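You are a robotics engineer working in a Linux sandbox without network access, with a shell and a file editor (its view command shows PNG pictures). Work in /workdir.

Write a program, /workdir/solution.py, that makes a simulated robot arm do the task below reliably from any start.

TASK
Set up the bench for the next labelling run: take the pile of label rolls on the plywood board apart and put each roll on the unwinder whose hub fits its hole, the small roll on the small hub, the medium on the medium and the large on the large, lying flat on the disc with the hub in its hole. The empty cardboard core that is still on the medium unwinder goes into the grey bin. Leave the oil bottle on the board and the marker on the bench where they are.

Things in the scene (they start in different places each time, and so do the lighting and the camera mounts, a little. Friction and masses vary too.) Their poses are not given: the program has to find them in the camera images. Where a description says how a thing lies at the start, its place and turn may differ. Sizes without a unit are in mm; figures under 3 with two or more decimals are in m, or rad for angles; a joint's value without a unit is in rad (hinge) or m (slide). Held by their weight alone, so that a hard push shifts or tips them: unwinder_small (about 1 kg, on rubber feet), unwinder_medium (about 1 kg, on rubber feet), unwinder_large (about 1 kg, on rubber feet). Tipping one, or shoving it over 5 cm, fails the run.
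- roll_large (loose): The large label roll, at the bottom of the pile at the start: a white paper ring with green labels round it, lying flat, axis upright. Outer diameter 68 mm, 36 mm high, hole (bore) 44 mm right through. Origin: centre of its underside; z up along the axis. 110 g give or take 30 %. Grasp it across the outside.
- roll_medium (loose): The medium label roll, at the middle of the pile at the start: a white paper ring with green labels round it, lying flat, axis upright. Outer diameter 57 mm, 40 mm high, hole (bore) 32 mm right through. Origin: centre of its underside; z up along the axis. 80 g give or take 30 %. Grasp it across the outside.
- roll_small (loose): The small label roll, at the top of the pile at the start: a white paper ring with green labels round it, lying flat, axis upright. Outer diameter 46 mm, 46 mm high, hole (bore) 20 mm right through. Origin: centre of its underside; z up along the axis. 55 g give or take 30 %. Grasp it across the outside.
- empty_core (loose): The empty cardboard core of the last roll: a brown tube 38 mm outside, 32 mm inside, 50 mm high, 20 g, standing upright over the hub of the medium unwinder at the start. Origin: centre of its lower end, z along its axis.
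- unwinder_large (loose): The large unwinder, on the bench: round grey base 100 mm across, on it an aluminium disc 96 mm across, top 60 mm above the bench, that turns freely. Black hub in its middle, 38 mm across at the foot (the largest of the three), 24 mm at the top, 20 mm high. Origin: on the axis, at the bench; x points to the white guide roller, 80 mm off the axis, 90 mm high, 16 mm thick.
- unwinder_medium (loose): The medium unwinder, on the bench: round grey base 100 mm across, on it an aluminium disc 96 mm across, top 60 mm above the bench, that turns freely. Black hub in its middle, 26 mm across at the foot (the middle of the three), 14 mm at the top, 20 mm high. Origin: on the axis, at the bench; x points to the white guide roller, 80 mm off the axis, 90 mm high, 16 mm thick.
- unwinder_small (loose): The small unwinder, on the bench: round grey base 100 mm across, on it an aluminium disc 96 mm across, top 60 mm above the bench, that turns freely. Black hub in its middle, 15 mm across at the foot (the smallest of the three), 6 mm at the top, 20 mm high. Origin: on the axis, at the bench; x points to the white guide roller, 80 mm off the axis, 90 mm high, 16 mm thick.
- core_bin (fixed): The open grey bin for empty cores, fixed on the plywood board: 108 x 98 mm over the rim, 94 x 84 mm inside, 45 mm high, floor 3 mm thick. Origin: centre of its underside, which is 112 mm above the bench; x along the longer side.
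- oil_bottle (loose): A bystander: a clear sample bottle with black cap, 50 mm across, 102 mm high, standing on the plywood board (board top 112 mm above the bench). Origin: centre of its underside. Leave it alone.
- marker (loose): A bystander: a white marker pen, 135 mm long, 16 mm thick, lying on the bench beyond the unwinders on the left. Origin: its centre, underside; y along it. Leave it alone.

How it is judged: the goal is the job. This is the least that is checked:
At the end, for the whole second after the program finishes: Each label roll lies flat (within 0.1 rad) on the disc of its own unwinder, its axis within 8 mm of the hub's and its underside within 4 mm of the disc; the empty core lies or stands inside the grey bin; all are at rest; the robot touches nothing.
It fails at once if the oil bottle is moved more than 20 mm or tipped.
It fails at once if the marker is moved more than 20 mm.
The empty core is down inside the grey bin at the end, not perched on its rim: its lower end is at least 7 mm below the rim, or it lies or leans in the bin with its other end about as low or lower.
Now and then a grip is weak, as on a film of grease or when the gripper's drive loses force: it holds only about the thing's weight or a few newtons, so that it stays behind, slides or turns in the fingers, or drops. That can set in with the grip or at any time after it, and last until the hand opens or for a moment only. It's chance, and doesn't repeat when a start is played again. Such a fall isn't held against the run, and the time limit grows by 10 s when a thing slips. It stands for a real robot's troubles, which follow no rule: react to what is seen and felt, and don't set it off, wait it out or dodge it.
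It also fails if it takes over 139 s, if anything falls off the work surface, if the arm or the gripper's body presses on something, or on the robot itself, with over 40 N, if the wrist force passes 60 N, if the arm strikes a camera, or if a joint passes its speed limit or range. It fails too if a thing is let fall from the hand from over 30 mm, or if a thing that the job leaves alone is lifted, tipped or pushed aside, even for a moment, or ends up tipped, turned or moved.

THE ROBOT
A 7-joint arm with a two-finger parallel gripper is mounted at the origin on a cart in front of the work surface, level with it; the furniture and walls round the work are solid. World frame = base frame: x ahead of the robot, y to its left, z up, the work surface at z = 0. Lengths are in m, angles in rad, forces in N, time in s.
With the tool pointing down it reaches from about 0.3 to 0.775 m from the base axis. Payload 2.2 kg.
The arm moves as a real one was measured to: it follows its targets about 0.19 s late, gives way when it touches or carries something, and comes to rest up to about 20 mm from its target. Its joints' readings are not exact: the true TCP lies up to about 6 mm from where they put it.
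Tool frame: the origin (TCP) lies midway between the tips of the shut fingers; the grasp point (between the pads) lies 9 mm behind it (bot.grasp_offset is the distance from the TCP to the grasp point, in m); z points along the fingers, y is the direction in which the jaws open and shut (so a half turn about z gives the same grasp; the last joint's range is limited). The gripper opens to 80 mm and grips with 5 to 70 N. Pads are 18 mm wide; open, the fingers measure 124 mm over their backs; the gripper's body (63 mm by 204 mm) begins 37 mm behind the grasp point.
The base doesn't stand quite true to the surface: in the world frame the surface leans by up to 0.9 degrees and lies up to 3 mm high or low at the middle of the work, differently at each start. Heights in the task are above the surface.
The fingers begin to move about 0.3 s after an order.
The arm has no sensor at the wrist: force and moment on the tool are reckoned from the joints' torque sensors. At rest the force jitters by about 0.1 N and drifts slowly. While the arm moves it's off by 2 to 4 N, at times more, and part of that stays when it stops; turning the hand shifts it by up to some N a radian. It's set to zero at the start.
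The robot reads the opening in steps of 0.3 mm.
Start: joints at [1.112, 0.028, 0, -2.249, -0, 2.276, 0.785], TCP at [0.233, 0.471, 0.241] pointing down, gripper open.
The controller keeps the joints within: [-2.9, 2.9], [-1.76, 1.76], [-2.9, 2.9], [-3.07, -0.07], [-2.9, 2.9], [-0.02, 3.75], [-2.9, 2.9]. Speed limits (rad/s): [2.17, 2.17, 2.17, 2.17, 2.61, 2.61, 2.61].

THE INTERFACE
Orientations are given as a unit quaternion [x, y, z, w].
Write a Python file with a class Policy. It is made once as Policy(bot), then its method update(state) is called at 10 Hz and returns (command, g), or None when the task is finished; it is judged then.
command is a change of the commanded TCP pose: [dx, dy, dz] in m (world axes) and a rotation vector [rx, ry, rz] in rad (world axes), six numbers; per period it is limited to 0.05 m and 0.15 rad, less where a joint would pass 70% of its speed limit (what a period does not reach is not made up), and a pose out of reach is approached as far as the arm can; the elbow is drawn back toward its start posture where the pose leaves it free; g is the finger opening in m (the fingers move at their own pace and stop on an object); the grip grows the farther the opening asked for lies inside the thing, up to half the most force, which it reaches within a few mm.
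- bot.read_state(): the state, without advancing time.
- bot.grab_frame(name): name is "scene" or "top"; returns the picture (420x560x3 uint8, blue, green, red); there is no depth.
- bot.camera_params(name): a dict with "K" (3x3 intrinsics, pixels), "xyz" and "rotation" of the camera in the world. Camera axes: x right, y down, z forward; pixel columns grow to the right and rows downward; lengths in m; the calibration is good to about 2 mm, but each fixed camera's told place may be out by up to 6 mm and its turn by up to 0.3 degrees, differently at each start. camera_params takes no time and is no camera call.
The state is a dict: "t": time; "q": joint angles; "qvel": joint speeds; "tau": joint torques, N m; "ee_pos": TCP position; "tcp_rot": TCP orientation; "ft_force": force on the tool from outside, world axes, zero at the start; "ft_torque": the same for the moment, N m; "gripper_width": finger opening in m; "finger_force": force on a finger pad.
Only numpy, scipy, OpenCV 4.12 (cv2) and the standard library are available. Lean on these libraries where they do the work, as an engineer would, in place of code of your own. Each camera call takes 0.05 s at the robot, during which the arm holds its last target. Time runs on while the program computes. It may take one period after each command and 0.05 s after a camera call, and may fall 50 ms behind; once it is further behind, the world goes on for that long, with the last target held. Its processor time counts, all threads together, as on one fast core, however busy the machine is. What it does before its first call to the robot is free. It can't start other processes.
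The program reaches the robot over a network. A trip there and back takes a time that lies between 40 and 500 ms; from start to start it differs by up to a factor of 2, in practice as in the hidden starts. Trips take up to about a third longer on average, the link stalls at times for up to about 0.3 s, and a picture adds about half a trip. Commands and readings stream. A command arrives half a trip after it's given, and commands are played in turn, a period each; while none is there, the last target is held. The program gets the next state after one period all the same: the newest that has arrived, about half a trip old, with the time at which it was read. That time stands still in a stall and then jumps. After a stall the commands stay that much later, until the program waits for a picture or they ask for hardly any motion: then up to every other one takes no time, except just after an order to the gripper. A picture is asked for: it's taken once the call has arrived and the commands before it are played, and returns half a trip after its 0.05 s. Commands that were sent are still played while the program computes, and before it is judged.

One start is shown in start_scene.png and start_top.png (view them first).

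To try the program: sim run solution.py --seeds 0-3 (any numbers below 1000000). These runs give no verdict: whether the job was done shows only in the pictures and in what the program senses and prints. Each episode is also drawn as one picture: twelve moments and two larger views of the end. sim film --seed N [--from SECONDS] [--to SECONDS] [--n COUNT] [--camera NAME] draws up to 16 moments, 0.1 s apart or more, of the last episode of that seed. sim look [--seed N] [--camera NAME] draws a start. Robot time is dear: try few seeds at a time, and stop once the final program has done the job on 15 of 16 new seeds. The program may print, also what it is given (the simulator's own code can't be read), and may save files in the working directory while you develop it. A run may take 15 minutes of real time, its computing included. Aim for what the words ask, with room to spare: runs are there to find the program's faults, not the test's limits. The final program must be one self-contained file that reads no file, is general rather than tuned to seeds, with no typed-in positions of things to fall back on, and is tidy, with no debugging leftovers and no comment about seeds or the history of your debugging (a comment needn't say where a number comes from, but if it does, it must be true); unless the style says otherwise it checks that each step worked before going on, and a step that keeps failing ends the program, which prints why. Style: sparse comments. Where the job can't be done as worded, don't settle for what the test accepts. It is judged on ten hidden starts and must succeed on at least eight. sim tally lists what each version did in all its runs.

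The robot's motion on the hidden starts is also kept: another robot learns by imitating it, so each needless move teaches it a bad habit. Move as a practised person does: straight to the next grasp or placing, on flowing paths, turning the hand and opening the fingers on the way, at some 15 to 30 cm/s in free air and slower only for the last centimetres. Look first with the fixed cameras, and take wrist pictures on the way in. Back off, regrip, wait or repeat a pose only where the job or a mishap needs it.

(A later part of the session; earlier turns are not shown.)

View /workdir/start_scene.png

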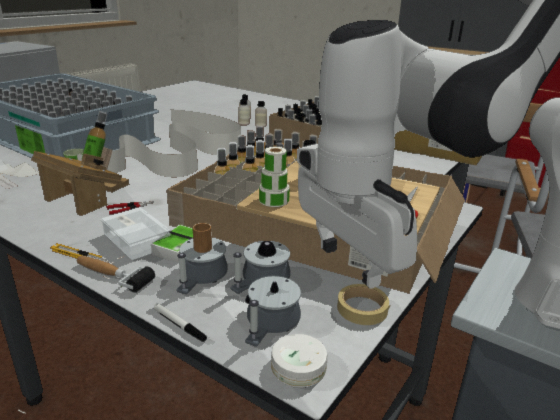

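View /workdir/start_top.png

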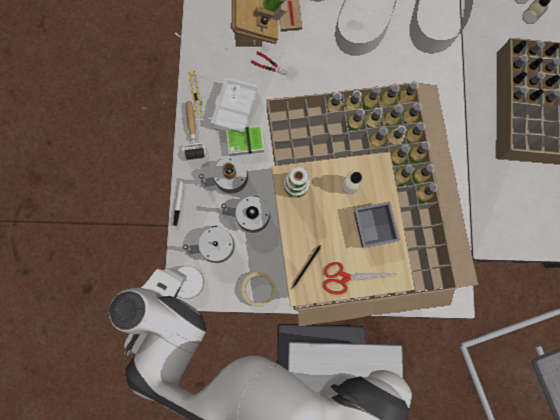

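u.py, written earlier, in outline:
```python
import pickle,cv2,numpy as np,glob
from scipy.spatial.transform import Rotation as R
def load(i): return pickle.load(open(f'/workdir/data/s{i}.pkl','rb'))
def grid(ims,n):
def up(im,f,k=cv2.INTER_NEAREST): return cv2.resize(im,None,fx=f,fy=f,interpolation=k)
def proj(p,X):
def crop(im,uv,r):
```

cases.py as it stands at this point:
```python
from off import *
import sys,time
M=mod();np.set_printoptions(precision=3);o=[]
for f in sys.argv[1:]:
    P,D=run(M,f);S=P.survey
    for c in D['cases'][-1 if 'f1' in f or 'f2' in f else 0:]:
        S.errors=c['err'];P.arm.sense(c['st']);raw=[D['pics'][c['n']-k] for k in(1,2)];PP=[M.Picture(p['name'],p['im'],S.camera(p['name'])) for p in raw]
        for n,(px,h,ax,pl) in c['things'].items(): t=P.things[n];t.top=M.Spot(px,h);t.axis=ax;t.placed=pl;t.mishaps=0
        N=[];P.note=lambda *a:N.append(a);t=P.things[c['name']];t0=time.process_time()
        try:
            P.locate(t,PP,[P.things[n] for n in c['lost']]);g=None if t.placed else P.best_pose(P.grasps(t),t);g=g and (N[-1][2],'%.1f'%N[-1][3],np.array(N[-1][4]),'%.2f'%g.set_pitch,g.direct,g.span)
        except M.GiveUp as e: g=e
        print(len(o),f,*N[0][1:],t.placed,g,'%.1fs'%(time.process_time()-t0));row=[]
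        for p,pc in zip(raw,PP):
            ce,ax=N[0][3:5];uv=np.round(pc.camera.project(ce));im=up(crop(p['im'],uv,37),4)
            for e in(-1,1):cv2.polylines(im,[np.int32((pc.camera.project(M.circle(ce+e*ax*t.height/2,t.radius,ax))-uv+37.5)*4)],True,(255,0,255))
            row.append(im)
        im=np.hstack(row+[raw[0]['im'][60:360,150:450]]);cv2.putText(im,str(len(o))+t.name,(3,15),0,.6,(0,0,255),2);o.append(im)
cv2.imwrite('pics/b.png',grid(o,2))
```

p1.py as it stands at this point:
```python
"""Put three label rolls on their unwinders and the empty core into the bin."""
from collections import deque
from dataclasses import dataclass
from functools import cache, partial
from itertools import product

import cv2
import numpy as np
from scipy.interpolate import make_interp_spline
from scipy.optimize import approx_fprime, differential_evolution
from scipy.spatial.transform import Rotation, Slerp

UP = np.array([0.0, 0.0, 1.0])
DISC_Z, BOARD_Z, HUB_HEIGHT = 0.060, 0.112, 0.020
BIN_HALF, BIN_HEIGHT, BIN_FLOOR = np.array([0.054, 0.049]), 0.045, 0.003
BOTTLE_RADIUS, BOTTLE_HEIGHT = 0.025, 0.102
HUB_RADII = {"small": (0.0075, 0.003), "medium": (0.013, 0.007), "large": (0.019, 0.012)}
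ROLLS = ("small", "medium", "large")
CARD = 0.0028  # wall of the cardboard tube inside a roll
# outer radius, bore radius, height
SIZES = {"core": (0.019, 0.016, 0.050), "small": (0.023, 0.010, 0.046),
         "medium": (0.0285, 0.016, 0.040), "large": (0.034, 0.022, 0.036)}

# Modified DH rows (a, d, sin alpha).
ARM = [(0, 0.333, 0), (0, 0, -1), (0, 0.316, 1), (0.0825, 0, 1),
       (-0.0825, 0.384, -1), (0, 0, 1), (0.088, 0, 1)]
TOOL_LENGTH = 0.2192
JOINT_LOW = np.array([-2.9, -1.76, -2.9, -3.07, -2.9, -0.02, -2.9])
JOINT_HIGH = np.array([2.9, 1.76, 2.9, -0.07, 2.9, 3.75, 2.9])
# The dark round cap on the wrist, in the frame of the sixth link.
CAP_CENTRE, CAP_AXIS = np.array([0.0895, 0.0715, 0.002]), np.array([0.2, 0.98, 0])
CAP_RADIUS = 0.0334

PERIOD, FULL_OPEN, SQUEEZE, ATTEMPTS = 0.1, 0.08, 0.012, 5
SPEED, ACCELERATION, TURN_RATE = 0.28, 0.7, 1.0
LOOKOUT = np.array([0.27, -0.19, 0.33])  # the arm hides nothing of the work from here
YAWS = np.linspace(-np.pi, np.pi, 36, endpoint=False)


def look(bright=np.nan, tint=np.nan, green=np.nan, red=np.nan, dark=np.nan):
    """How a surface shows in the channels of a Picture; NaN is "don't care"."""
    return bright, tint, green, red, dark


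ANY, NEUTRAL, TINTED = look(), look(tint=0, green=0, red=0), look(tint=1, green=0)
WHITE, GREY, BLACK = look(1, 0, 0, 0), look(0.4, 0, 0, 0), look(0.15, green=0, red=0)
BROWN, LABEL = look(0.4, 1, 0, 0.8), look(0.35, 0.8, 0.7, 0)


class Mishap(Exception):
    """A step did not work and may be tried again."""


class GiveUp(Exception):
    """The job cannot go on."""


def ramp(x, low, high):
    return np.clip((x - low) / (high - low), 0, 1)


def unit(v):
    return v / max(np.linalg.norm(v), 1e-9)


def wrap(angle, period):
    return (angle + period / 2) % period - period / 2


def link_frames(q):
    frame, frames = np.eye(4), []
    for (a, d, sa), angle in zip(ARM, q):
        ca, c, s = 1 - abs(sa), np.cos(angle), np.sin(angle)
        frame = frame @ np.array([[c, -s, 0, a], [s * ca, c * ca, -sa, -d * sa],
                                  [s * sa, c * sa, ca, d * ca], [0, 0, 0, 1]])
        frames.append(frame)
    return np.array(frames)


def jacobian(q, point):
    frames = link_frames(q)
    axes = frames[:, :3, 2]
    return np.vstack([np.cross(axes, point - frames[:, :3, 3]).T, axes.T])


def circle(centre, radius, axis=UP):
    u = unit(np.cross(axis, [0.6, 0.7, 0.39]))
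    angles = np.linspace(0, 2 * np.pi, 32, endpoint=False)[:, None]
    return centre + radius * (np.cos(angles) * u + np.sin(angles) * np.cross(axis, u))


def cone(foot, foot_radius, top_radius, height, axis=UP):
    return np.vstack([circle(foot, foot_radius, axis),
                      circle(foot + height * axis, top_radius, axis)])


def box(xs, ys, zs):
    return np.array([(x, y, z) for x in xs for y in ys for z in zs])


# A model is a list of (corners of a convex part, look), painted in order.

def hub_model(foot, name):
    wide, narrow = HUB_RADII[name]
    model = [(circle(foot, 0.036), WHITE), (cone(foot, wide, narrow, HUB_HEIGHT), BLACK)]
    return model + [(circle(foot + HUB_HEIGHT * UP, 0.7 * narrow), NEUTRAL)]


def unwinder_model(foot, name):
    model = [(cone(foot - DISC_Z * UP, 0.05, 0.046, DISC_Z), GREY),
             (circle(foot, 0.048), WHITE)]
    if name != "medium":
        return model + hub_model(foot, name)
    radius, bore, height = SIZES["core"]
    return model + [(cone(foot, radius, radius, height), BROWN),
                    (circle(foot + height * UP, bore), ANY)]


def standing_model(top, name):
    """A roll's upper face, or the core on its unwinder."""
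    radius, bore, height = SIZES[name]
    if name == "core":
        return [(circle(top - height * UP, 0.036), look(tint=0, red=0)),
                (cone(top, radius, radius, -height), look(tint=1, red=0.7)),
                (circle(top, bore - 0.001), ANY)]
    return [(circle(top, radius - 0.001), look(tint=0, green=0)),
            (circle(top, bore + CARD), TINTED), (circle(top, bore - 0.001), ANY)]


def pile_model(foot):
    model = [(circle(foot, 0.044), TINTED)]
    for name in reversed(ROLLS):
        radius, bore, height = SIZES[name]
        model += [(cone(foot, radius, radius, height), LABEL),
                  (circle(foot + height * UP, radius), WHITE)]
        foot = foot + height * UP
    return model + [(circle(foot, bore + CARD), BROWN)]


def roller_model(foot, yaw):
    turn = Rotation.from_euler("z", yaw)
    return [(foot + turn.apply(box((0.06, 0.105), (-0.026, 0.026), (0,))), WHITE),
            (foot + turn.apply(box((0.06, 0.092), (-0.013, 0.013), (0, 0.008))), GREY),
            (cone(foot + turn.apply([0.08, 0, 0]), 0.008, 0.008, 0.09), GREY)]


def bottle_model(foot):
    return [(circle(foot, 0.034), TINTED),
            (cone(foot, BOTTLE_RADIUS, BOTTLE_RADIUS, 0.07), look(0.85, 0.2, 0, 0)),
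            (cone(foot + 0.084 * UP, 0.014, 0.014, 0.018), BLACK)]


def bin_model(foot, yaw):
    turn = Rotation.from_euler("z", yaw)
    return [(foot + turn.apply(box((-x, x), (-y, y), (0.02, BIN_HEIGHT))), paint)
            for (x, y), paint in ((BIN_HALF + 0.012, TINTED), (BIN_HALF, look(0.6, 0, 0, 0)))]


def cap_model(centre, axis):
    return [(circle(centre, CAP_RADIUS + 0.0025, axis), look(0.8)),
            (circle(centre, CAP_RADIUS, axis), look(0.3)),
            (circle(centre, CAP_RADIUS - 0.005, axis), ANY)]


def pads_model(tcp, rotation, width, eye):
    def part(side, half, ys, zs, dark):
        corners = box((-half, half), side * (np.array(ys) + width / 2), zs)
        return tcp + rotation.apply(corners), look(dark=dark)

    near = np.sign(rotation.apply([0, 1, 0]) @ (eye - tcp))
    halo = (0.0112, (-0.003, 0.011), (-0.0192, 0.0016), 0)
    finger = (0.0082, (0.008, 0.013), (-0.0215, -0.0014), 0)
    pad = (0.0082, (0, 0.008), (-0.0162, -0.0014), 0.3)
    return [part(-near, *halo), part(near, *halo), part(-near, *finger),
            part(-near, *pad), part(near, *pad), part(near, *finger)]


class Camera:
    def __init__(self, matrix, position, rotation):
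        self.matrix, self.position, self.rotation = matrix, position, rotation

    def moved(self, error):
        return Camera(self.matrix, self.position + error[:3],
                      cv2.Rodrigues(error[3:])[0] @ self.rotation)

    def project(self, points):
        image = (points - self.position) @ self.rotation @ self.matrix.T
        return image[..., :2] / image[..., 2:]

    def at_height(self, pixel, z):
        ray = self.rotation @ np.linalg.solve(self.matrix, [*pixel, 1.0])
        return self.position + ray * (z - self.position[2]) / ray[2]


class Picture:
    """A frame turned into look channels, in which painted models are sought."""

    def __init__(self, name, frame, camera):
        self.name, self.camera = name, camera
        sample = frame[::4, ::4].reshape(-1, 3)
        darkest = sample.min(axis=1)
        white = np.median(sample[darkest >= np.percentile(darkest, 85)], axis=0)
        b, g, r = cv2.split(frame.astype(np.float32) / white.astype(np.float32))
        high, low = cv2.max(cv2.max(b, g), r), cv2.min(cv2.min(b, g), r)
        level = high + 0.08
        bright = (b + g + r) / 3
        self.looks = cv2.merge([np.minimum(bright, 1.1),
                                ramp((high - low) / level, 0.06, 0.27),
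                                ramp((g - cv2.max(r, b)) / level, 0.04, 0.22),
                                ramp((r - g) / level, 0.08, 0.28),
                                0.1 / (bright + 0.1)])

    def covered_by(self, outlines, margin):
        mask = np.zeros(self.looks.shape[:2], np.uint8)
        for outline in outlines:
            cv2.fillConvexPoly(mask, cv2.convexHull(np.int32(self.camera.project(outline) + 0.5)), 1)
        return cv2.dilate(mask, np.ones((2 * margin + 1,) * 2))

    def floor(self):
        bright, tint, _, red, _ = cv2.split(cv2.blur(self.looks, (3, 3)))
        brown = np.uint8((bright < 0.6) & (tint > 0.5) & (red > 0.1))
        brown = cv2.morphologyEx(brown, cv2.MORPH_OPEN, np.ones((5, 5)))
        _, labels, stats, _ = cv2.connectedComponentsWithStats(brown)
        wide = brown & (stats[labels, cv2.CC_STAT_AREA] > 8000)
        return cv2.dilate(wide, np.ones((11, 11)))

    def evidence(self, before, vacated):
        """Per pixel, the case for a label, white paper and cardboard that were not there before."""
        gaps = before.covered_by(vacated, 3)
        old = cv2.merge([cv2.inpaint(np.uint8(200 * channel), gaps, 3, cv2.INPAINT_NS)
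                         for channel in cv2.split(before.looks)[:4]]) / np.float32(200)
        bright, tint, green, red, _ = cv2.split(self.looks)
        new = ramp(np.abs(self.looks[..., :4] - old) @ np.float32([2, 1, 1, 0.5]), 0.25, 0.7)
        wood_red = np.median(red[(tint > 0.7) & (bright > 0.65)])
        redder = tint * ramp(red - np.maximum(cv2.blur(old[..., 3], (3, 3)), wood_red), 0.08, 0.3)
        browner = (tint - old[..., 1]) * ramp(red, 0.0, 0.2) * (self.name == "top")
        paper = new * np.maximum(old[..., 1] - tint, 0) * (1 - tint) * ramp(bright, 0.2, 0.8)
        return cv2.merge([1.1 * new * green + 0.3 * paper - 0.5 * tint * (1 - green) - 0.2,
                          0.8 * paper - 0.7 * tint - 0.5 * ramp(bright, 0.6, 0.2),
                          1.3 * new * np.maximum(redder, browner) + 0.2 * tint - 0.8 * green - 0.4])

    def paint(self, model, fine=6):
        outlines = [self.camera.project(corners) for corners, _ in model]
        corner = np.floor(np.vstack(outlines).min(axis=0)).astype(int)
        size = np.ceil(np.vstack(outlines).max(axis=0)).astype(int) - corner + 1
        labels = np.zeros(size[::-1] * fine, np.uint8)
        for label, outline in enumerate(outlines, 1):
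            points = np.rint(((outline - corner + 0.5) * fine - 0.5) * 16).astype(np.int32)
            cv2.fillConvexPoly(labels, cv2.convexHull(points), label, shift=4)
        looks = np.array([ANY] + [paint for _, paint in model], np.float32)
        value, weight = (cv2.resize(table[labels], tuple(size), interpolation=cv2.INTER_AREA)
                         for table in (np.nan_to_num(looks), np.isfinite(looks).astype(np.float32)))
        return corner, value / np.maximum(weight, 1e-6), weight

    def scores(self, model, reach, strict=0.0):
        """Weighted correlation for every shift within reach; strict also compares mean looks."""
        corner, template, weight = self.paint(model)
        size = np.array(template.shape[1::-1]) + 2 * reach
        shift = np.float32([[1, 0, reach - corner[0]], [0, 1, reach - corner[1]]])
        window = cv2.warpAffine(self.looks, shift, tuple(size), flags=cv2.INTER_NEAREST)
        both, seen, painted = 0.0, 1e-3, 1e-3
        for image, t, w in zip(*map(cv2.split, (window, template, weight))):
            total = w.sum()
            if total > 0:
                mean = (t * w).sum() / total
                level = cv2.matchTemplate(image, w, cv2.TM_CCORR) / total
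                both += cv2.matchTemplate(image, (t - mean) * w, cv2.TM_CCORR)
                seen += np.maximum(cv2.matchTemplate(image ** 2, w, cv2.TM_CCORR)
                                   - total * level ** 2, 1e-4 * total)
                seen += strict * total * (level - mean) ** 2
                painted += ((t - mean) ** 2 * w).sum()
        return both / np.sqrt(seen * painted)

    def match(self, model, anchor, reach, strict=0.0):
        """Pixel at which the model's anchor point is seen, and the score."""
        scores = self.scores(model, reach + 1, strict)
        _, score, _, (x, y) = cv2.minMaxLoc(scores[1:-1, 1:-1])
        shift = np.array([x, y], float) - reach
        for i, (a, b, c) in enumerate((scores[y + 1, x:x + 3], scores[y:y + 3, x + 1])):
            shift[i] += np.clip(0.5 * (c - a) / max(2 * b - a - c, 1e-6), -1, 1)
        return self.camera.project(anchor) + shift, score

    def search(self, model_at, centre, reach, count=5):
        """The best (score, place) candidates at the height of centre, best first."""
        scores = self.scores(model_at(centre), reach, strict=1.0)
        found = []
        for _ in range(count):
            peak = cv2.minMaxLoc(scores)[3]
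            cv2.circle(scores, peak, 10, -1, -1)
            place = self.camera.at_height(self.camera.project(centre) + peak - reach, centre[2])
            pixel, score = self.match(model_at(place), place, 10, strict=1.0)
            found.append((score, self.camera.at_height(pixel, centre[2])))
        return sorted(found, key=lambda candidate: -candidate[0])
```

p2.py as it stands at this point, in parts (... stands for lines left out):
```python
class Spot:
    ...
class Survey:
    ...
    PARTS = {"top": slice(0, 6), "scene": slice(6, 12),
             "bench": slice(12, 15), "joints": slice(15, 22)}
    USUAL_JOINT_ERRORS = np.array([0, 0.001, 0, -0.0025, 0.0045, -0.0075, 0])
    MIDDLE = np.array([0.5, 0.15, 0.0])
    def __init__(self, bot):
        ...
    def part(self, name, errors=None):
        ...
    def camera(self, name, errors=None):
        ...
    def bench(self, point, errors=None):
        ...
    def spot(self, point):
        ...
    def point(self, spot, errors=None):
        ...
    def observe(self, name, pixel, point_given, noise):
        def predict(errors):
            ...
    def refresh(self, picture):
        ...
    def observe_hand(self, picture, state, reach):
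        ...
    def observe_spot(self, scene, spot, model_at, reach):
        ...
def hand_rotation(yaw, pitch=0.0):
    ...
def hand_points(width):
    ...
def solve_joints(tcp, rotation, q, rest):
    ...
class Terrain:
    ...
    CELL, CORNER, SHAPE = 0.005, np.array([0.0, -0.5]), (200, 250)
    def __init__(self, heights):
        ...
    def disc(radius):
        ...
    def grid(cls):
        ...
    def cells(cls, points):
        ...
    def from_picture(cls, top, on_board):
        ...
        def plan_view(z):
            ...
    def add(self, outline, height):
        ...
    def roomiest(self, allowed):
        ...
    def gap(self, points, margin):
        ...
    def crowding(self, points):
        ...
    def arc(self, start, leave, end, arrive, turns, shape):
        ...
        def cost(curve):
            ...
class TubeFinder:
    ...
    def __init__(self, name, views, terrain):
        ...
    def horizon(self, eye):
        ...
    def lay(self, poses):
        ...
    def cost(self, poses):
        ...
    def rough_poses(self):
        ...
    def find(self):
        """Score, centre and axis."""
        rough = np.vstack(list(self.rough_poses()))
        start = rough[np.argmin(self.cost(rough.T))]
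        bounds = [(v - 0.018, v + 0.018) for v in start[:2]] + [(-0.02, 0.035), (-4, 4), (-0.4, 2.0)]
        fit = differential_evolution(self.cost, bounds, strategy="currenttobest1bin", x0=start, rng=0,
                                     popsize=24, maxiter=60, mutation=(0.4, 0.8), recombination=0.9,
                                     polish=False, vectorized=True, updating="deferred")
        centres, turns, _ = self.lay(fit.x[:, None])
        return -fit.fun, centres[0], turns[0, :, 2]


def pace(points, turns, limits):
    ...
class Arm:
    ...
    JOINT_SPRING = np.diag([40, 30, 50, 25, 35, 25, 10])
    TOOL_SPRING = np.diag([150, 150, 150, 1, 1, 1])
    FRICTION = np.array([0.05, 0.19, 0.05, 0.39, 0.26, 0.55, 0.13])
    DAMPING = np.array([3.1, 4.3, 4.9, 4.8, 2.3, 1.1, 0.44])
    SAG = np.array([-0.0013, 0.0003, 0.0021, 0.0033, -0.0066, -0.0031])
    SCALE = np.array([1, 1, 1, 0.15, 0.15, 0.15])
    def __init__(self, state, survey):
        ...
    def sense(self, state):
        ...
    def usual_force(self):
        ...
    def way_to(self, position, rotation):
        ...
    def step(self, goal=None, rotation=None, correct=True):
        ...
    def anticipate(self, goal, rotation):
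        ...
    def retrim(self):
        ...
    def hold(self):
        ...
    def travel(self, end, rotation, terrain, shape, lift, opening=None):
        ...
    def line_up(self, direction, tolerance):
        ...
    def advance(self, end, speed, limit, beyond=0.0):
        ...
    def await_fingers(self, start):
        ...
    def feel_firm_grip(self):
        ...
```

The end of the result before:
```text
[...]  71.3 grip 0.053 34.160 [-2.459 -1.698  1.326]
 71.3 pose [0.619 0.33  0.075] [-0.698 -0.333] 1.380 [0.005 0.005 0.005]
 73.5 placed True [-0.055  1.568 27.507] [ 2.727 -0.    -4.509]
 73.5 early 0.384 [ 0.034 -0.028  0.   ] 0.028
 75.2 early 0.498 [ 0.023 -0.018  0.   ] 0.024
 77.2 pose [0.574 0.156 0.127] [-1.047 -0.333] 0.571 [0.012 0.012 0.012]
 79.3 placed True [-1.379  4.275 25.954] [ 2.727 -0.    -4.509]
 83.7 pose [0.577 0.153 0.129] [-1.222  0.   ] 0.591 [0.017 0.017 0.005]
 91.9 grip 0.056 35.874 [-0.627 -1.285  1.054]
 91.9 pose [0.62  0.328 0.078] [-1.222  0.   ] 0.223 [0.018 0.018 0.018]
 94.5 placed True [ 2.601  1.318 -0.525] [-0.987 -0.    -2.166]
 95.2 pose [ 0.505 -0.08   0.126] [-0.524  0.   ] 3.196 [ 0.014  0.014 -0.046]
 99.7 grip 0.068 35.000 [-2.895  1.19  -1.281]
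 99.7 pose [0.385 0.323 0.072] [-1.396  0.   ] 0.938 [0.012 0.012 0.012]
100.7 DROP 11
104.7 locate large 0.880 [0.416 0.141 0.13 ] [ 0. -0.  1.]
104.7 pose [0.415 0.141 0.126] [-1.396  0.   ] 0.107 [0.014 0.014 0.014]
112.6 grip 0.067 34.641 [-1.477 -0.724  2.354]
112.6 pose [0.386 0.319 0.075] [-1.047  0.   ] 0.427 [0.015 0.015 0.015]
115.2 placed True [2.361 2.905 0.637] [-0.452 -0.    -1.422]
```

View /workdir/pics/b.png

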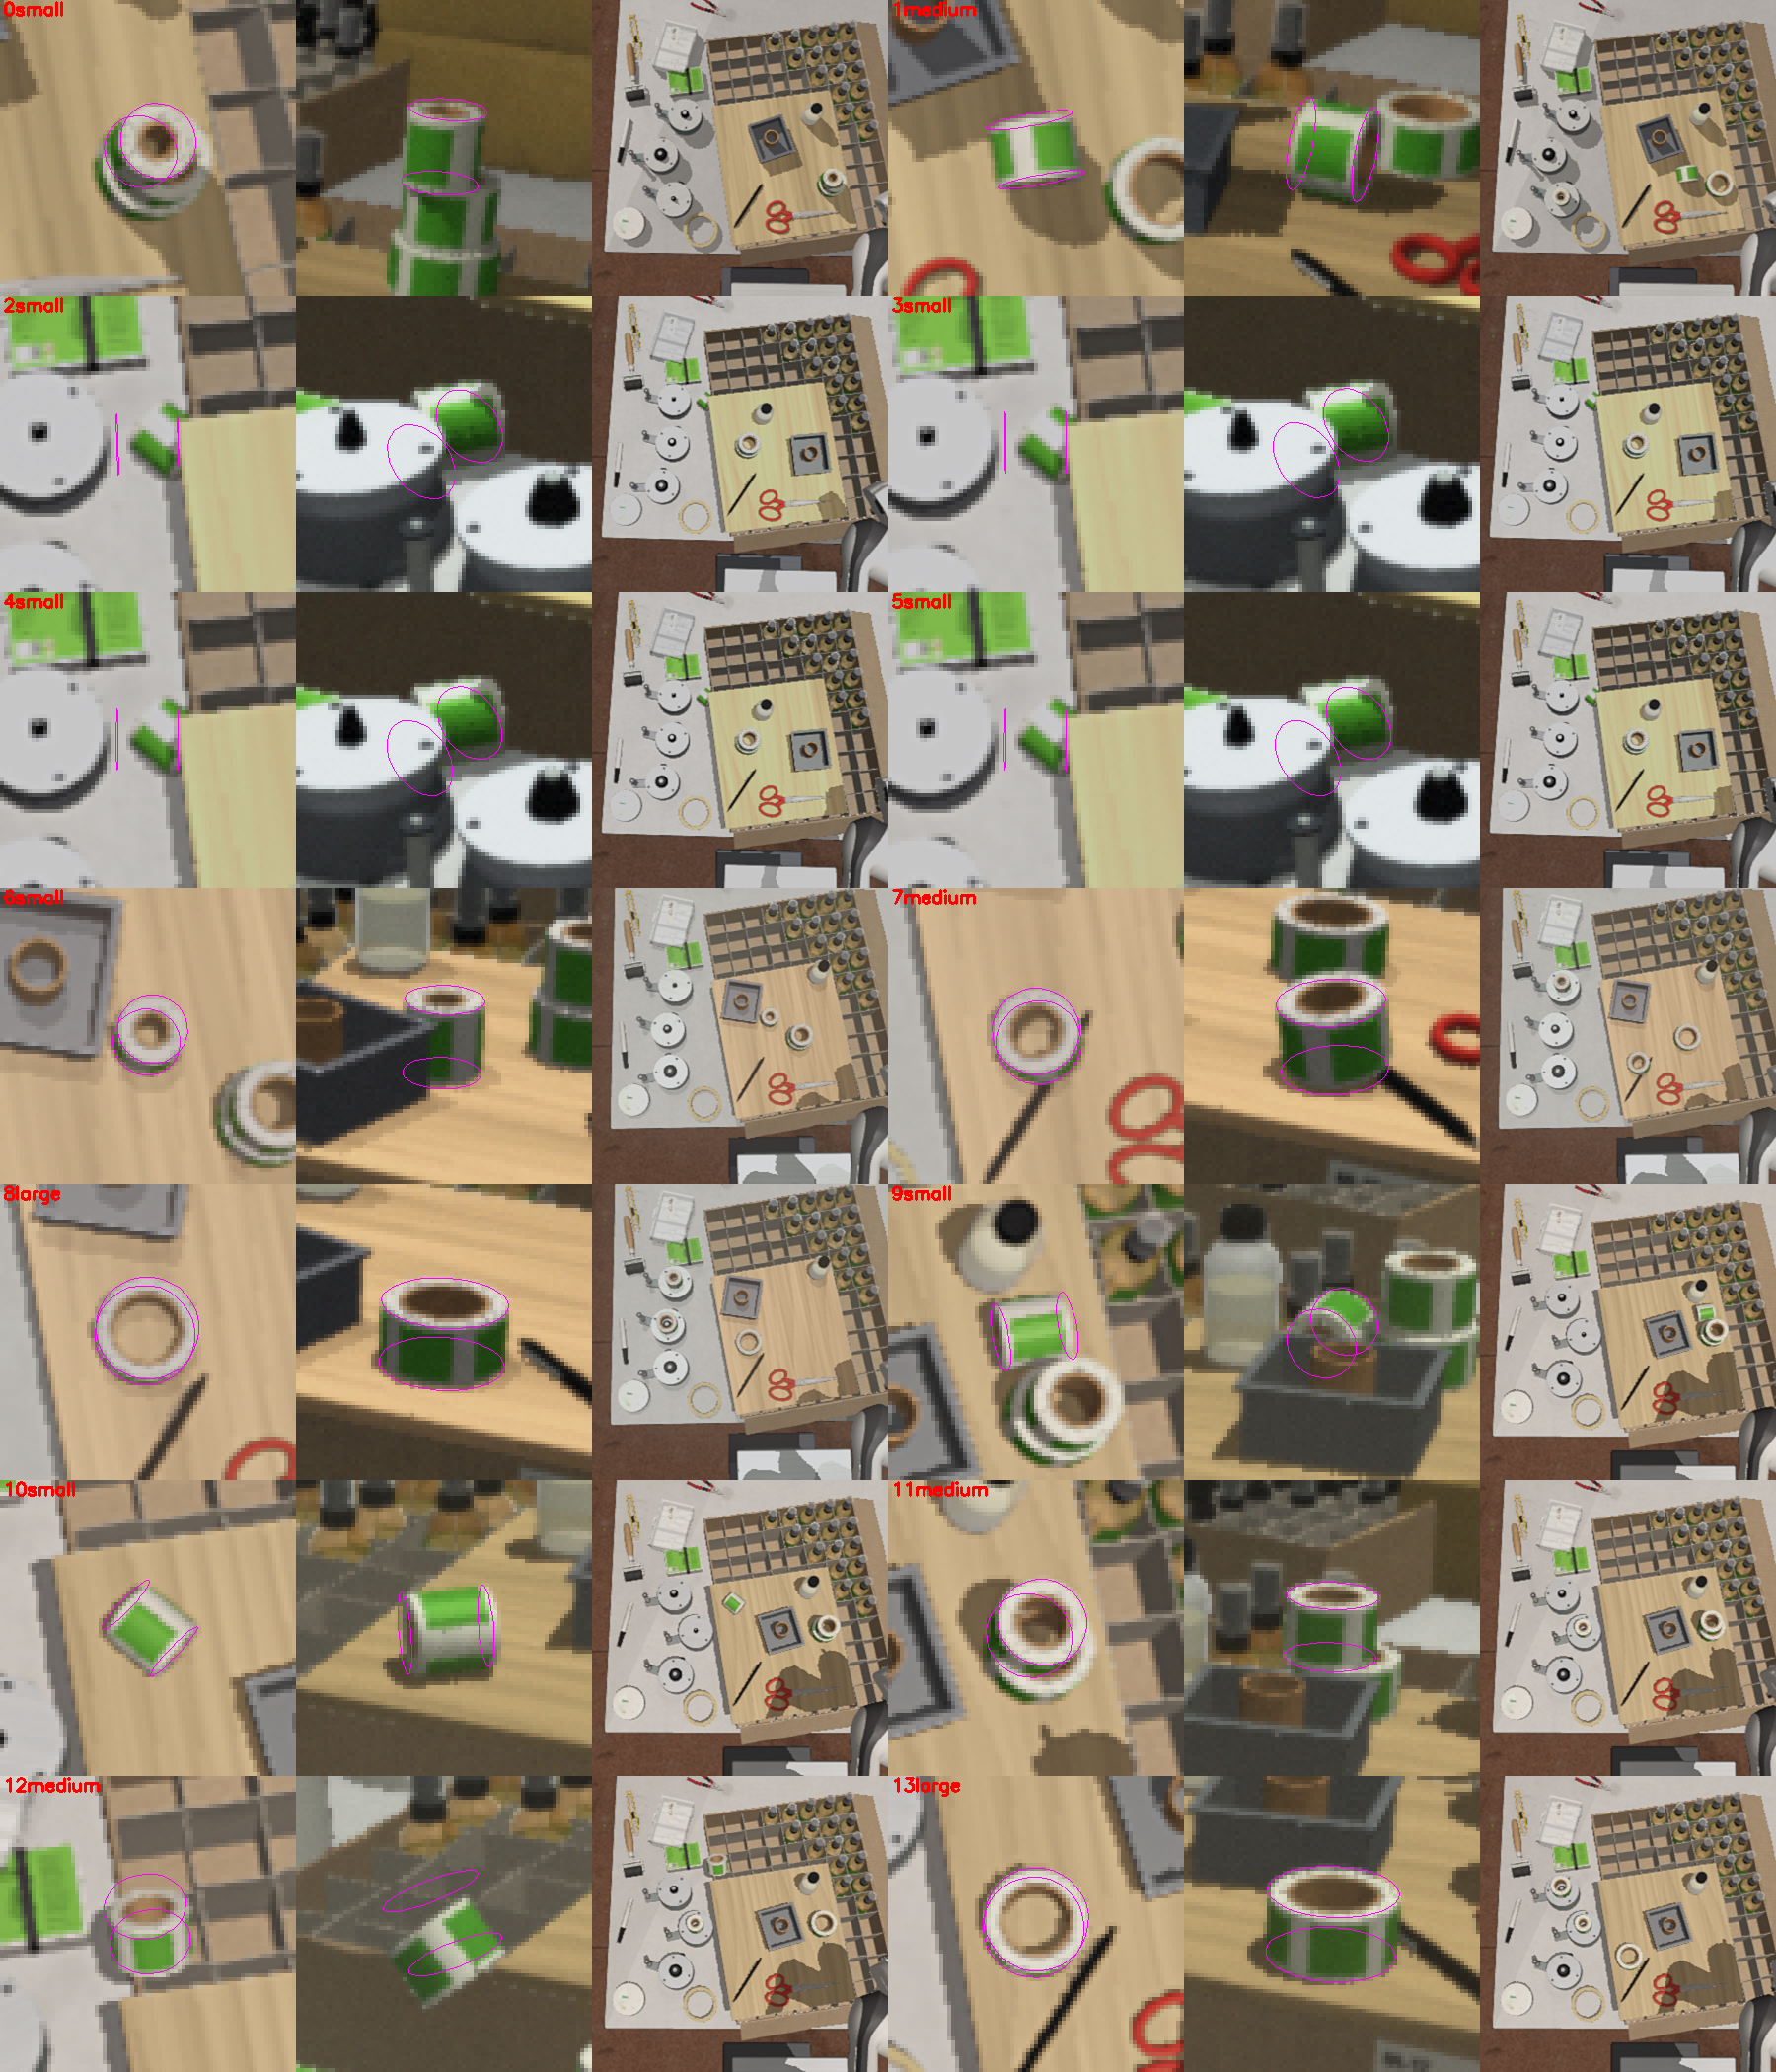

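```bash
cd /workdir; python3 - <<'E'
from u import *
np.set_printoptions(precision=2)
for sd in (14,11):
  L=pickle.load(open(f'data/r{sd}.pkl','rb'))['log']
  for l in L:
    s=l['st'];r=abs(s['qvel'])/([2.17]*4+[2.61]*3)
    if r.max()>.6 or np.linalg.norm(s['ft_force'])>15: print(sd,'%.1f'%s['t'],l['ph'][1:3],s['q'],r,l['pos'],s['ft_force'])
E
python3 - <<'E'
s=open('/workdir/p1.py').read()
s=s.replace("[1.1 * new * green + 0.3 * paper - 0.5 * tint * (1 - green) - 0.2,","[new * green + 0.4 * paper - 0.6 * tint * (1 - green) - 0.04,")
open('/workdir/p1.py','w').write(s)
s=open('/workdir/p2.py').read().replace("(-0.02, 0.035)","(-0.04, 0.035)");open('/workdir/p2.py','w').write(s)
E
python3 cases.py data/f3/* data/f2/r[79].pkl | cut -c1-120
```

```text
14 38.4 ['place', 'travel'] [ 0.13  0.32  0.19 -2.24  1.09  2.94  2.32] [0.2  0.11 0.21 0.09 0.64 0.   0.49] [0.58 0.16 0.14] [ 1.47 -0.11 -0.93]
14 38.5 ['place', 'travel'] [ 0.18  0.3   0.14 -2.26  0.92  2.94  2.45] [0.29 0.09 0.29 0.09 0.69 0.   0.52] [0.58 0.16 0.15] [ 1.82  0.44 -0.14]
14 38.6 ['place', 'travel'] [ 0.24  0.28  0.07 -2.28  0.75  2.94  2.58] [0.35 0.06 0.35 0.07 0.7  0.   0.52] [0.58 0.16 0.16] [ 1.22  0.61 -0.07]
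14 38.7 ['place', 'travel'] [ 0.33  0.27 -0.02 -2.29  0.55  2.94  2.72] [0.41 0.03 0.4  0.04 0.67 0.   0.5 ] [0.58 0.17 0.16] [ 0.93  0.17 -0.01]
14 38.9 ['place', 'travel'] [ 0.57  0.27 -0.24 -2.29  0.37  2.91  2.85] [0.68 0.   0.65 0.   0.16 0.1  0.07] [0.57 0.17 0.16] [ 0.13 -0.28 -2.47]
14 39.0 ['place', 'travel'] [ 0.73  0.27 -0.4  -2.29  0.33  2.87  2.86] [0.7  0.01 0.66 0.   0.1  0.13 0.  ] [0.57 0.18 0.17] [-0.16 -1.47 -2.04]
14 39.1 ['place', 'travel'] [ 0.88  0.28 -0.54 -2.29  0.31  2.84  2.86] [0.7  0.05 0.65 0.   0.12 0.14 0.  ] [0.56 0.18 0.17] [-0.05 -0.44 -2.12]
14 39.2 ['place', 'travel'] [ 1.02  0.29 -0.67 -2.29  0.27  2.81  2.86] [0.69 0.09 0.63 0.   0.13 0.14 0.  ] [0.56 0.19 0.17] [ 0.3   0.67 -1.07]
14 39.3 ['place', 'travel'] [ 1.18  0.32 -0.81 -2.29  0.24  2.77  2.86] [0.61 0.14 0.52 0.01 0.15 0.13 0.  ] [0.55 0.19 0.17] [1.74 0.4  0.43]
14 45.7 ['pick', 'travel'] [ 1.98  0.27 -1.54 -2.42 -0.48  2.49  2.4 ] [0.47 0.49 0.69 0.12 0.01 0.   0.27] [0.48 0.16 0.22] [ 0.29 -0.1   1.91]
14 45.8 ['pick', 'travel'] [ 2.08  0.19 -1.68 -2.44 -0.48  2.49  2.34] [0.42 0.3  0.61 0.1  0.   0.   0.21] [0.48 0.15 0.22] [-0.12  2.5   2.7 ]
11 39.6 ['pick', 'travel'] [ 0.02 -0.34  0.13 -2.85  1.51  3.08 -0.68] [0.17 0.31 0.06 0.29 0.66 0.15 0.52] [ 0.4  -0.02  0.22] [-1.49 -0.79  1.05]
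11 42.5 ['place', 'travel'] [ 0.03  0.02  0.09 -2.57  2.13  3.1  -1.45] [0.13 0.15 0.   0.13 0.62 0.08 0.66] [ 0.44 -0.01  0.15] [-0.53 -0.55 -1.59]
11 42.6 ['place', 'travel'] [ 0.05 -0.01  0.09 -2.6   1.97  3.12 -1.28] [0.11 0.19 0.   0.18 0.68 0.04 0.72] [ 0.44 -0.01  0.16] [-1.02 -0.91 -0.64]
11 43.3 ['place', 'travel'] [ 0.04 -0.09  0.06 -2.65  1.45  3.05 -0.71] [0.02 0.   0.   0.04 0.56 0.06 0.64] [ 0.47 -0.02  0.2 ] [-2.01 -2.52 -1.17]
11 43.4 ['place', 'travel'] [ 0.03 -0.09  0.07 -2.65  1.29  3.03 -0.51] [0.05 0.03 0.06 0.   0.59 0.09 0.71] [ 0.47 -0.01  0.2 ] [-1.03 -2.16 -0.94]
11 43.5 ['place', 'travel'] [ 0.01 -0.08  0.08 -2.65  1.13  3.   -0.33] [0.08 0.05 0.07 0.02 0.61 0.12 0.72] [ 0.48 -0.    0.19] [-1.55 -2.22 -0.47]
11 43.6 ['place', 'travel'] [-0.   -0.06  0.1  -2.64  0.98  2.96 -0.14] [0.08 0.09 0.07 0.07 0.59 0.14 0.7 ] [0.48 0.01 0.19] [-2.28 -1.99 -1.2 ]
11 43.7 ['place', 'travel'] [-0.02 -0.04  0.11 -2.62  0.83  2.93  0.04] [0.05 0.11 0.07 0.11 0.55 0.16 0.7 ] [0.49 0.02 0.19] [-2.99 -1.29 -0.91]
11 43.8 ['place', 'travel'] [-0.03 -0.02  0.13 -2.59  0.7   2.88  0.2 ] [0.02 0.14 0.05 0.21 0.46 0.26 0.67] [0.5  0.03 0.18] [-1.07 -0.24  3.24]
11 44.1 ['place', 'travel'] [-0.02  0.14  0.13 -2.37  0.49  2.61  0.59] [0.   0.28 0.06 0.38 0.19 0.3  0.34] [0.52 0.08 0.16] [ -2.64 -11.26  11.35]
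11 44.2 ['place', 'travel'] [-0.02  0.2   0.12 -2.29  0.45  2.51  0.67] [0.   0.2  0.1  0.37 0.13 0.53 0.28] [0.53 0.08 0.16] [-17.08 -20.58  25.66]
11 44.3 ['place', 'travel'] [-0.03  0.24  0.1  -2.21  0.44  2.39  0.73] [0.02 0.17 0.05 0.29 0.03 0.39 0.19] [0.54 0.08 0.16] [-21.18 -22.86  28.46]
11 44.4 ['place', 'travel'] [-0.03  0.27  0.09 -2.16  0.43  2.31  0.76] [0.03 0.1  0.01 0.16 0.01 0.2  0.08] [0.54 0.08 0.16] [-24.13 -24.1   32.88]
11 44.5 ['place', 'travel'] [-0.03  0.27  0.09 -2.15  0.43  2.29  0.77] [0.   0.   0.   0.   0.01 0.   0.  ] [0.54 0.08 0.16] [-21.22 -19.49  27.12]
11 44.6 ['place', 'travel'] [-0.03  0.26  0.1  -2.16  0.43  2.31  0.76] [0.   0.08 0.03 0.15 0.   0.22 0.12] [0.54 0.08 0.16] [-19.67 -13.42  22.25]
11 44.7 ['place', 'travel'] [-0.03  0.25  0.1  -2.19  0.43  2.36  0.73] [0.   0.13 0.06 0.24 0.02 0.35 0.19] [0.54 0.08 0.16] [-14.94  -9.53  17.43]
11 44.7 ['place', 'travel'] [-0.03  0.25  0.1  -2.19  0.43  2.36  0.73] [0.   0.13 0.06 0.24 0.02 0.35 0.19] [0.54 0.08 0.16] [-14.94  -9.53  17.43]
11 45.2 ['place', 'travel'] [-0.06  0.11  0.18 -2.46  0.76  2.8   0.14] [0.   0.12 0.06 0.13 0.52 0.22 0.66] [0.52 0.06 0.16] [ 7.59 13.87 -6.87]
11 48.7 ['place', 'line_up'] [-0.18 -0.13  0.08 -2.68 -1.02  2.39 -1.2 ] [0.02 0.04 0.01 0.02 0.12 0.02 0.06] [ 0.4  -0.11  0.17] [-1.97  4.67 14.81]
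11 48.9 ['place', 'line_up'] [-0.18 -0.12  0.08 -2.68 -1.08  2.4  -1.15] [0.01 0.01 0.   0.   0.11 0.02 0.1 ] [ 0.4  -0.12  0.17] [-4.57  4.79 14.48]
11 49.0 ['place', 'line_up'] [-0.18 -0.12  0.08 -2.68 -1.1   2.41 -1.13] [0.01 0.   0.   0.01 0.07 0.02 0.09] [ 0.4  -0.12  0.17] [-5.36  4.85 17.09]
11 49.1 ['place', 'line_up'] [-0.18 -0.12  0.08 -2.68 -1.12  2.41 -1.11] [0.   0.01 0.   0.02 0.04 0.02 0.05] [ 0.4  -0.12  0.17] [-7.2   5.69 21.25]
11 49.2 ['place', 'line_up'] [-0.19 -0.12  0.08 -2.69 -1.13  2.42 -1.1 ] [0.01 0.02 0.   0.02 0.04 0.03 0.03] [ 0.4  -0.12  0.17] [-6.74  4.44 20.49]
11 49.3 ['place', 'line_up'] [-0.19 -0.13  0.08 -2.69 -1.14  2.43 -1.09] [0.02 0.02 0.   0.03 0.04 0.04 0.02] [ 0.4  -0.12  0.17] [-6.36  3.56 20.21]
11 49.4 ['place', 'line_up'] [-0.19 -0.13  0.08 -2.7  -1.15  2.44 -1.09] [0.03 0.02 0.   0.03 0.04 0.05 0.03] [ 0.4  -0.12  0.17] [-6.07  3.18 19.64]
11 49.5 ['place', 'line_up'] [-0.2  -0.14  0.08 -2.7  -1.16  2.45 -1.08] [0.02 0.02 0.   0.02 0.03 0.05 0.03] [ 0.4  -0.12  0.17] [-6.39  2.51 19.58]
11 49.6 ['place', 'line_up'] [-0.2  -0.14  0.08 -2.71 -1.16  2.46 -1.07] [0.02 0.02 0.01 0.02 0.02 0.04 0.03] [ 0.4  -0.12  0.17] [-7.07  2.14 20.17]
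11 49.7 ['place', 'line_up'] [-0.21 -0.14  0.08 -2.71 -1.17  2.48 -1.06] [0.01 0.01 0.01 0.02 0.03 0.04 0.04] [ 0.4  -0.12  0.17] [-8.78  1.42 20.99]
11 49.8 ['place', 'line_up'] [-0.21 -0.15  0.08 -2.72 -1.18  2.49 -1.05] [0.01 0.01 0.01 0.02 0.04 0.04 0.05] [ 0.4  -0.12  0.17] [-10.32   1.39  22.19]
11 49.9 ['place', 'line_up'] [-0.21 -0.15  0.08 -2.72 -1.19  2.5  -1.04] [0.01 0.   0.01 0.   0.05 0.06 0.06] [ 0.4  -0.12  0.17] [-8.14  0.38 21.24]
11 50.0 ['place', 'line_up'] [-0.22 -0.15  0.07 -2.72 -1.2   2.51 -1.02] [0.02 0.   0.01 0.   0.05 0.05 0.06] [ 0.4  -0.12  0.17] [-8.22  0.01 21.05]
11 50.1 ['place', 'line_up'] [-0.22 -0.15  0.07 -2.72 -1.21  2.53 -1.  ] [0.01 0.   0.01 0.   0.04 0.05 0.06] [ 0.4  -0.12  0.17] [-7.76 -1.01 21.4 ]
11 50.2 ['place', 'line_up'] [-0.22 -0.15  0.07 -2.72 -1.22  2.54 -0.99] [0.01 0.   0.01 0.   0.04 0.05 0.06] [ 0.41 -0.11  0.17] [-7.79 -2.12 21.88]
11 50.3 ['place', 'line_up'] [-0.22 -0.15  0.07 -2.72 -1.24  2.55 -0.97] [0.01 0.   0.01 0.   0.05 0.05 0.07] [ 0.41 -0.11  0.17] [-8.02 -2.04 22.55]
11 50.4 ['place', 'line_up'] [-0.23 -0.15  0.06 -2.72 -1.25  2.57 -0.95] [0.01 0.   0.01 0.01 0.06 0.05 0.08] [ 0.41 -0.11  0.17] [-8.63 -1.95 23.64]
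11 50.5 ['place', 'line_up'] [-0.23 -0.15  0.06 -2.72 -1.26  2.58 -0.93] [0.01 0.   0.01 0.   0.06 0.05 0.08] [ 0.41 -0.11  0.17] [-8.89 -2.2  25.58]
11 50.6 ['place', 'line_up'] [-0.23 -0.15  0.06 -2.72 -1.28  2.59 -0.91] [0.01 0.   0.01 0.01 0.07 0.05 0.08] [ 0.41 -0.11  0.17] [-9.08 -2.61 25.98]
11 50.7 ['place', 'line_up'] [-0.23 -0.15  0.06 -2.73 -1.3   2.6  -0.89] [0.01 0.   0.01 0.01 0.07 0.05 0.09] [ 0.41 -0.11  0.17] [-9.67 -3.2  26.86]
11 50.8 ['place', 'line_up'] [-0.24 -0.15  0.05 -2.73 -1.32  2.61 -0.87] [0.01 0.   0.01 0.01 0.08 0.04 0.09] [ 0.41 -0.11  0.17] [-10.83  -3.63  27.75]
11 50.9 ['place', 'line_up'] [-0.24 -0.15  0.05 -2.73 -1.34  2.62 -0.84] [0.01 0.   0.01 0.01 0.08 0.03 0.1 ] [ 0.41 -0.11  0.17] [-10.38  -4.15  28.33]
11 51.0 ['place', 'line_up'] [-0.24 -0.15  0.05 -2.73 -1.36  2.63 -0.81] [0.01 0.   0.01 0.01 0.09 0.03 0.11] [ 0.41 -0.11  0.17] [-10.95  -4.78  28.88]
11 51.1 ['place', 'line_up'] [-0.24 -0.15  0.05 -2.73 -1.39  2.64 -0.79] [0.01 0.   0.01 0.01 0.09 0.03 0.11] [ 0.41 -0.11  0.17] [-11.07  -4.82  29.34]
11 51.2 ['place', 'line_up'] [-0.24 -0.15  0.05 -2.74 -1.41  2.65 -0.76] [0.01 0.   0.01 0.01 0.09 0.02 0.11] [ 0.41 -0.11  0.17] [-11.35  -5.72  30.17]
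11 51.3 ['place', 'line_up'] [-0.24 -0.15  0.05 -2.74 -1.44  2.65 -0.73] [0.   0.   0.01 0.01 0.09 0.02 0.11] [ 0.41 -0.11  0.17] [-10.68  -5.89  29.87]
11 51.4 ['place', 'line_up'] [-0.24 -0.15  0.05 -2.74 -1.46  2.66 -0.7 ] [0.   0.   0.   0.01 0.1  0.02 0.12] [ 0.41 -0.11  0.17] [-10.53  -6.33  30.34]
11 51.5 ['place', 'line_up'] [-0.24 -0.15  0.05 -2.74 -1.48  2.66 -0.67] [0.   0.   0.   0.01 0.1  0.02 0.12] [ 0.41 -0.11  0.17] [-11.05  -7.09  30.67]
11 51.6 ['place', 'line_up'] [-0.24 -0.15  0.04 -2.74 -1.51  2.67 -0.64] [0.   0.   0.   0.01 0.1  0.01 0.12] [ 0.41 -0.11  0.17] [-11.3   -7.06  31.54]
11 51.7 ['place', 'travel'] [-0.24 -0.15  0.04 -2.74 -1.53  2.67 -0.61] [0.   0.   0.   0.01 0.1  0.01 0.12] [ 0.41 -0.11  0.17] [-11.65  -7.64  31.31]
11 51.8 ['place', 'travel'] [-0.24 -0.15  0.04 -2.74 -1.56  2.67 -0.58] [0.   0.   0.   0.01 0.1  0.01 0.12] [ 0.41 -0.11  0.17] [-11.07  -7.61  31.37]
11 51.9 ['place', 'travel'] [-0.24 -0.15  0.04 -2.75 -1.59  2.68 -0.55] [0.   0.   0.   0.01 0.1  0.01 0.12] [ 0.41 -0.11  0.17] [-11.64  -7.83  31.47]
11 52.0 ['place', 'travel'] [-0.24 -0.15  0.04 -2.75 -1.61  2.68 -0.52] [0.   0.01 0.01 0.01 0.04 0.04 0.06] [ 0.41 -0.11  0.17] [-8.69 -8.7  28.24]
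11 52.1 ['place', 'travel'] [-0.24 -0.16  0.04 -2.75 -1.61  2.7  -0.51] [0.   0.02 0.02 0.02 0.   0.1  0.  ] [ 0.41 -0.1   0.17] [-4.08 -8.48 22.47]
11 52.2 ['place', 'travel'] [-0.24 -0.16  0.04 -2.76 -1.61  2.72 -0.51] [0.   0.04 0.   0.03 0.05 0.1  0.  ] [ 0.41 -0.1   0.17] [ 1.02 -7.05 18.74]
11 52.3 ['place', 'travel'] [-0.24 -0.17  0.04 -2.76 -1.59  2.74 -0.51] [0.   0.05 0.   0.05 0.08 0.08 0.01] [ 0.41 -0.09  0.17] [ 0.9  -5.51 15.04]
11 52.6 ['place', 'travel'] [-0.23 -0.19  0.05 -2.78 -1.59  2.75 -0.49] [0.   0.01 0.03 0.   0.15 0.05 0.2 ] [ 0.41 -0.08  0.17] [-2.91 -3.83 16.54]
11 52.7 ['place', 'line_up'] [-0.23 -0.18  0.05 -2.78 -1.63  2.74 -0.43] [0.02 0.01 0.03 0.   0.17 0.07 0.25] [ 0.41 -0.08  0.17] [-9.14 -3.24 23.2 ]
11 52.8 ['place', 'line_up'] [-0.23 -0.18  0.06 -2.78 -1.67  2.72 -0.37] [0.03 0.   0.02 0.01 0.13 0.08 0.21] [ 0.41 -0.08  0.17] [-11.78  -3.    27.45]
11 52.9 ['place', 'line_up'] [-0.22 -0.18  0.06 -2.78 -1.7   2.7  -0.32] [0.04 0.01 0.02 0.   0.1  0.08 0.18] [ 0.41 -0.08  0.17] [-10.54  -3.44  27.77]
11 53.0 ['place', 'line_up'] [-0.21 -0.18  0.07 -2.78 -1.73  2.68 -0.28] [0.05 0.01 0.02 0.   0.05 0.08 0.12] [ 0.41 -0.08  0.17] [-10.87  -3.45  29.91]
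11 53.1 ['place', 'line_up'] [-0.2  -0.18  0.07 -2.78 -1.73  2.66 -0.25] [0.04 0.   0.01 0.01 0.02 0.07 0.06] [ 0.41 -0.08  0.17] [-10.55  -3.99  29.96]
11 53.2 ['place', 'line_up'] [-0.19 -0.18  0.07 -2.79 -1.74  2.64 -0.24] [0.03 0.   0.01 0.01 0.03 0.06 0.06] [ 0.41 -0.08  0.17] [-8.83 -4.31 29.38]
11 53.3 ['place', 'line_up'] [-0.18 -0.18  0.08 -2.79 -1.75  2.63 -0.22] [0.03 0.   0.   0.01 0.04 0.04 0.06] [ 0.41 -0.08  0.17] [-9.13 -5.32 29.65]
11 53.4 ['place', 'line_up'] [-0.18 -0.18  0.08 -2.79 -1.76  2.62 -0.21] [0.02 0.   0.   0.01 0.06 0.03 0.07] [ 0.41 -0.08  0.17] [-9.85 -5.53 29.82]
11 53.5 ['place', 'line_up'] [-0.17 -0.18  0.08 -2.79 -1.78  2.61 -0.19] [0.01 0.   0.   0.01 0.06 0.02 0.07] [ 0.41 -0.08  0.17] [-10.72  -6.54  30.18]
11 53.6 ['place', 'line_up'] [-0.17 -0.18  0.08 -2.79 -1.79  2.61 -0.18] [0.01 0.   0.   0.01 0.06 0.01 0.07] [ 0.41 -0.08  0.17] [-9.29 -6.32 28.15]
11 53.6 ['place', 'line_up'] [-0.17 -0.18  0.08 -2.79 -1.79  2.61 -0.18] [0.01 0.   0.   0.01 0.06 0.01 0.07] [ 0.41 -0.08  0.17] [-9.29 -6.32 28.15]
11 53.8 ['place', 'line_up'] [-0.16 -0.16  0.08 -2.8  -1.83  2.61 -0.12] [0.05 0.05 0.   0.01 0.07 0.   0.11] [ 0.4  -0.07  0.16] [-6.57 -3.13 19.71]
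11 53.9 ['place', 'line_up'] [-0.15 -0.15  0.08 -2.8  -1.84  2.61 -0.09] [0.03 0.05 0.   0.   0.05 0.02 0.1 ] [ 0.4  -0.07  0.16] [-11.71  -4.33  27.96]
11 54.0 ['place', 'line_up'] [-0.14 -0.15  0.08 -2.8  -1.86  2.61 -0.07] [0.01 0.   0.   0.   0.06 0.   0.06] [ 0.4  -0.07  0.16] [-7.94 -3.85 22.38]
11 54.1 ['place', 'line_up'] [-0.14 -0.15  0.08 -2.8  -1.88  2.61 -0.05] [0.01 0.01 0.   0.   0.07 0.   0.08] [ 0.4  -0.07  0.16] [-7.25 -4.67 22.85]
11 54.2 ['place', 'line_up'] [-0.14 -0.15  0.08 -2.8  -1.89  2.6  -0.04] [0.01 0.01 0.   0.   0.03 0.01 0.05] [ 0.4  -0.07  0.16] [-7.03 -5.84 21.63]
11 54.3 ['place', 'line_up'] [-0.14 -0.14  0.08 -2.8  -1.89  2.6  -0.03] [0.03 0.01 0.   0.   0.01 0.02 0.04] [ 0.4  -0.06  0.16] [-5.2  -5.32 18.86]
11 54.4 ['place', 'line_up'] [-0.13 -0.14  0.08 -2.8  -1.89  2.59 -0.01] [0.04 0.01 0.   0.   0.01 0.02 0.04] [ 0.4  -0.06  0.16] [-3.17 -4.7  17.55]
11 54.5 ['place', 'line_up'] [-0.12 -0.14  0.08 -2.8  -1.9   2.59 -0.  ] [0.04 0.01 0.   0.   0.01 0.02 0.05] [ 0.4  -0.06  0.15] [-2.79 -4.6  17.49]
11 54.6 ['place', 'line_up'] [-0.11 -0.14  0.08 -2.8  -1.9   2.58  0.01] [0.04 0.01 0.   0.   0.02 0.01 0.05] [ 0.41 -0.06  0.15] [-2.07 -4.84 16.2 ]
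11 54.7 ['place', 'line_up'] [-0.1  -0.14  0.08 -2.8  -1.9   2.58  0.02] [0.03 0.01 0.   0.   0.01 0.02 0.05] [ 0.41 -0.05  0.15] [-2.24 -5.37 15.97]
11 54.8 ['place', 'line_up'] [-0.1  -0.14  0.08 -2.8  -1.91  2.58  0.03] [0.04 0.   0.   0.   0.01 0.01 0.04] [ 0.41 -0.05  0.15] [-1.15 -4.52 14.83]
11 57.4 ['place', 'await_fingers'] [ 0.06 -0.1   0.14 -2.82 -1.94  2.36  0.33] [0.02 0.05 0.   0.02 0.07 0.05 0.08] [ 0.41 -0.01  0.15] [-7.47  2.35 12.95]
0 data/f3/r11.pkl small 1.0839984775357931 [ 0.42  -0.076  0.203] [ 0. -0.  1.] False (array([1.745, 0.   ]), '0.6', arr
1 data/f3/r11.pkl medium 0.9211690894654406 [ 0.441 -0.009  0.14 ] [0.985 0.175 0.   ] False (array([ 0.176, -0.6  ]), '
2 data/f3/r12.pkl small 0.6853825806867357 [0.641 0.245 0.023] [-0.071  0.997  0.   ] False (array([1.642, 0.2  ]), '27.
3 data/f3/r12.pkl small 0.6809549177348788 [0.643 0.245 0.023] [ 0.122 -0.993  0.   ] False (array([1.693, 0.2  ]), '31.
4 data/f3/r12.pkl small 0.6803711871167153 [0.64  0.245 0.023] [-0.025  1.     0.   ] False (array([1.595, 0.2  ]), '26.
5 data/f3/r12.pkl small 0.6813327415625219 [0.64  0.245 0.023] [-0.025  1.     0.   ] False (array([1.596, 0.2  ]), '27.
6 data/f3/r13.pkl small 0.6058793172520298 [0.521 0.067 0.135] [0. 0. 1.] False (array([1.396, 0.   ]), '2.1', array([ 0
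7 data/f3/r13.pkl medium 0.8295227053484797 [0.399 0.122 0.135] [0.091 0.088 0.992] False (array([1.745, 0.   ]), '0.6',
8 data/f3/r13.pkl large 0.1379060468596787 [ 0.108 -0.391  0.034] [0.998 0.069 0.   ] False large is nowhere to be seen 
9 data/f3/r14.pkl small 0.7007236853129153 [ 0.558 -0.067  0.135] [-0.207  0.978  0.   ] False (array([ 0.208, -0.2  ]),
10 data/f3/r14.pkl small 1.0872017178528002 [0.573 0.159 0.135] [-0.697 -0.717  0.   ] False (array([0.8, 0.8]), '5.1', 
11 data/f3/r14.pkl medium 1.0392122236354646 [ 0.511 -0.07   0.168] [ 0. -0.  1.] False (array([0.873, 0.   ]), '1.6', a
12 data/f3/r14.pkl medium 0.27403600817898716 [0.652 0.216 0.144] [0.805 0.528 0.27 ] False (array([0.581, 0.4  ]), '5.0
13 data/f3/r14.pkl large 0.9741854351772058 [0.416 0.14  0.13 ] [ 0. -0.  1.] False (array([1.571, 0.   ]), '0.6', array
14 data/f2/r7.pkl small 0.9506338037773603 [0.561 0.177 0.135] [ 0. -0.  1.] False (array([1.571, 0.   ]), '0.8', array(
15 data/f2/r9.pkl small 0.8038967772121334 [0.626 0.302 0.081] [0. 0. 1.] True None 1.2s
```

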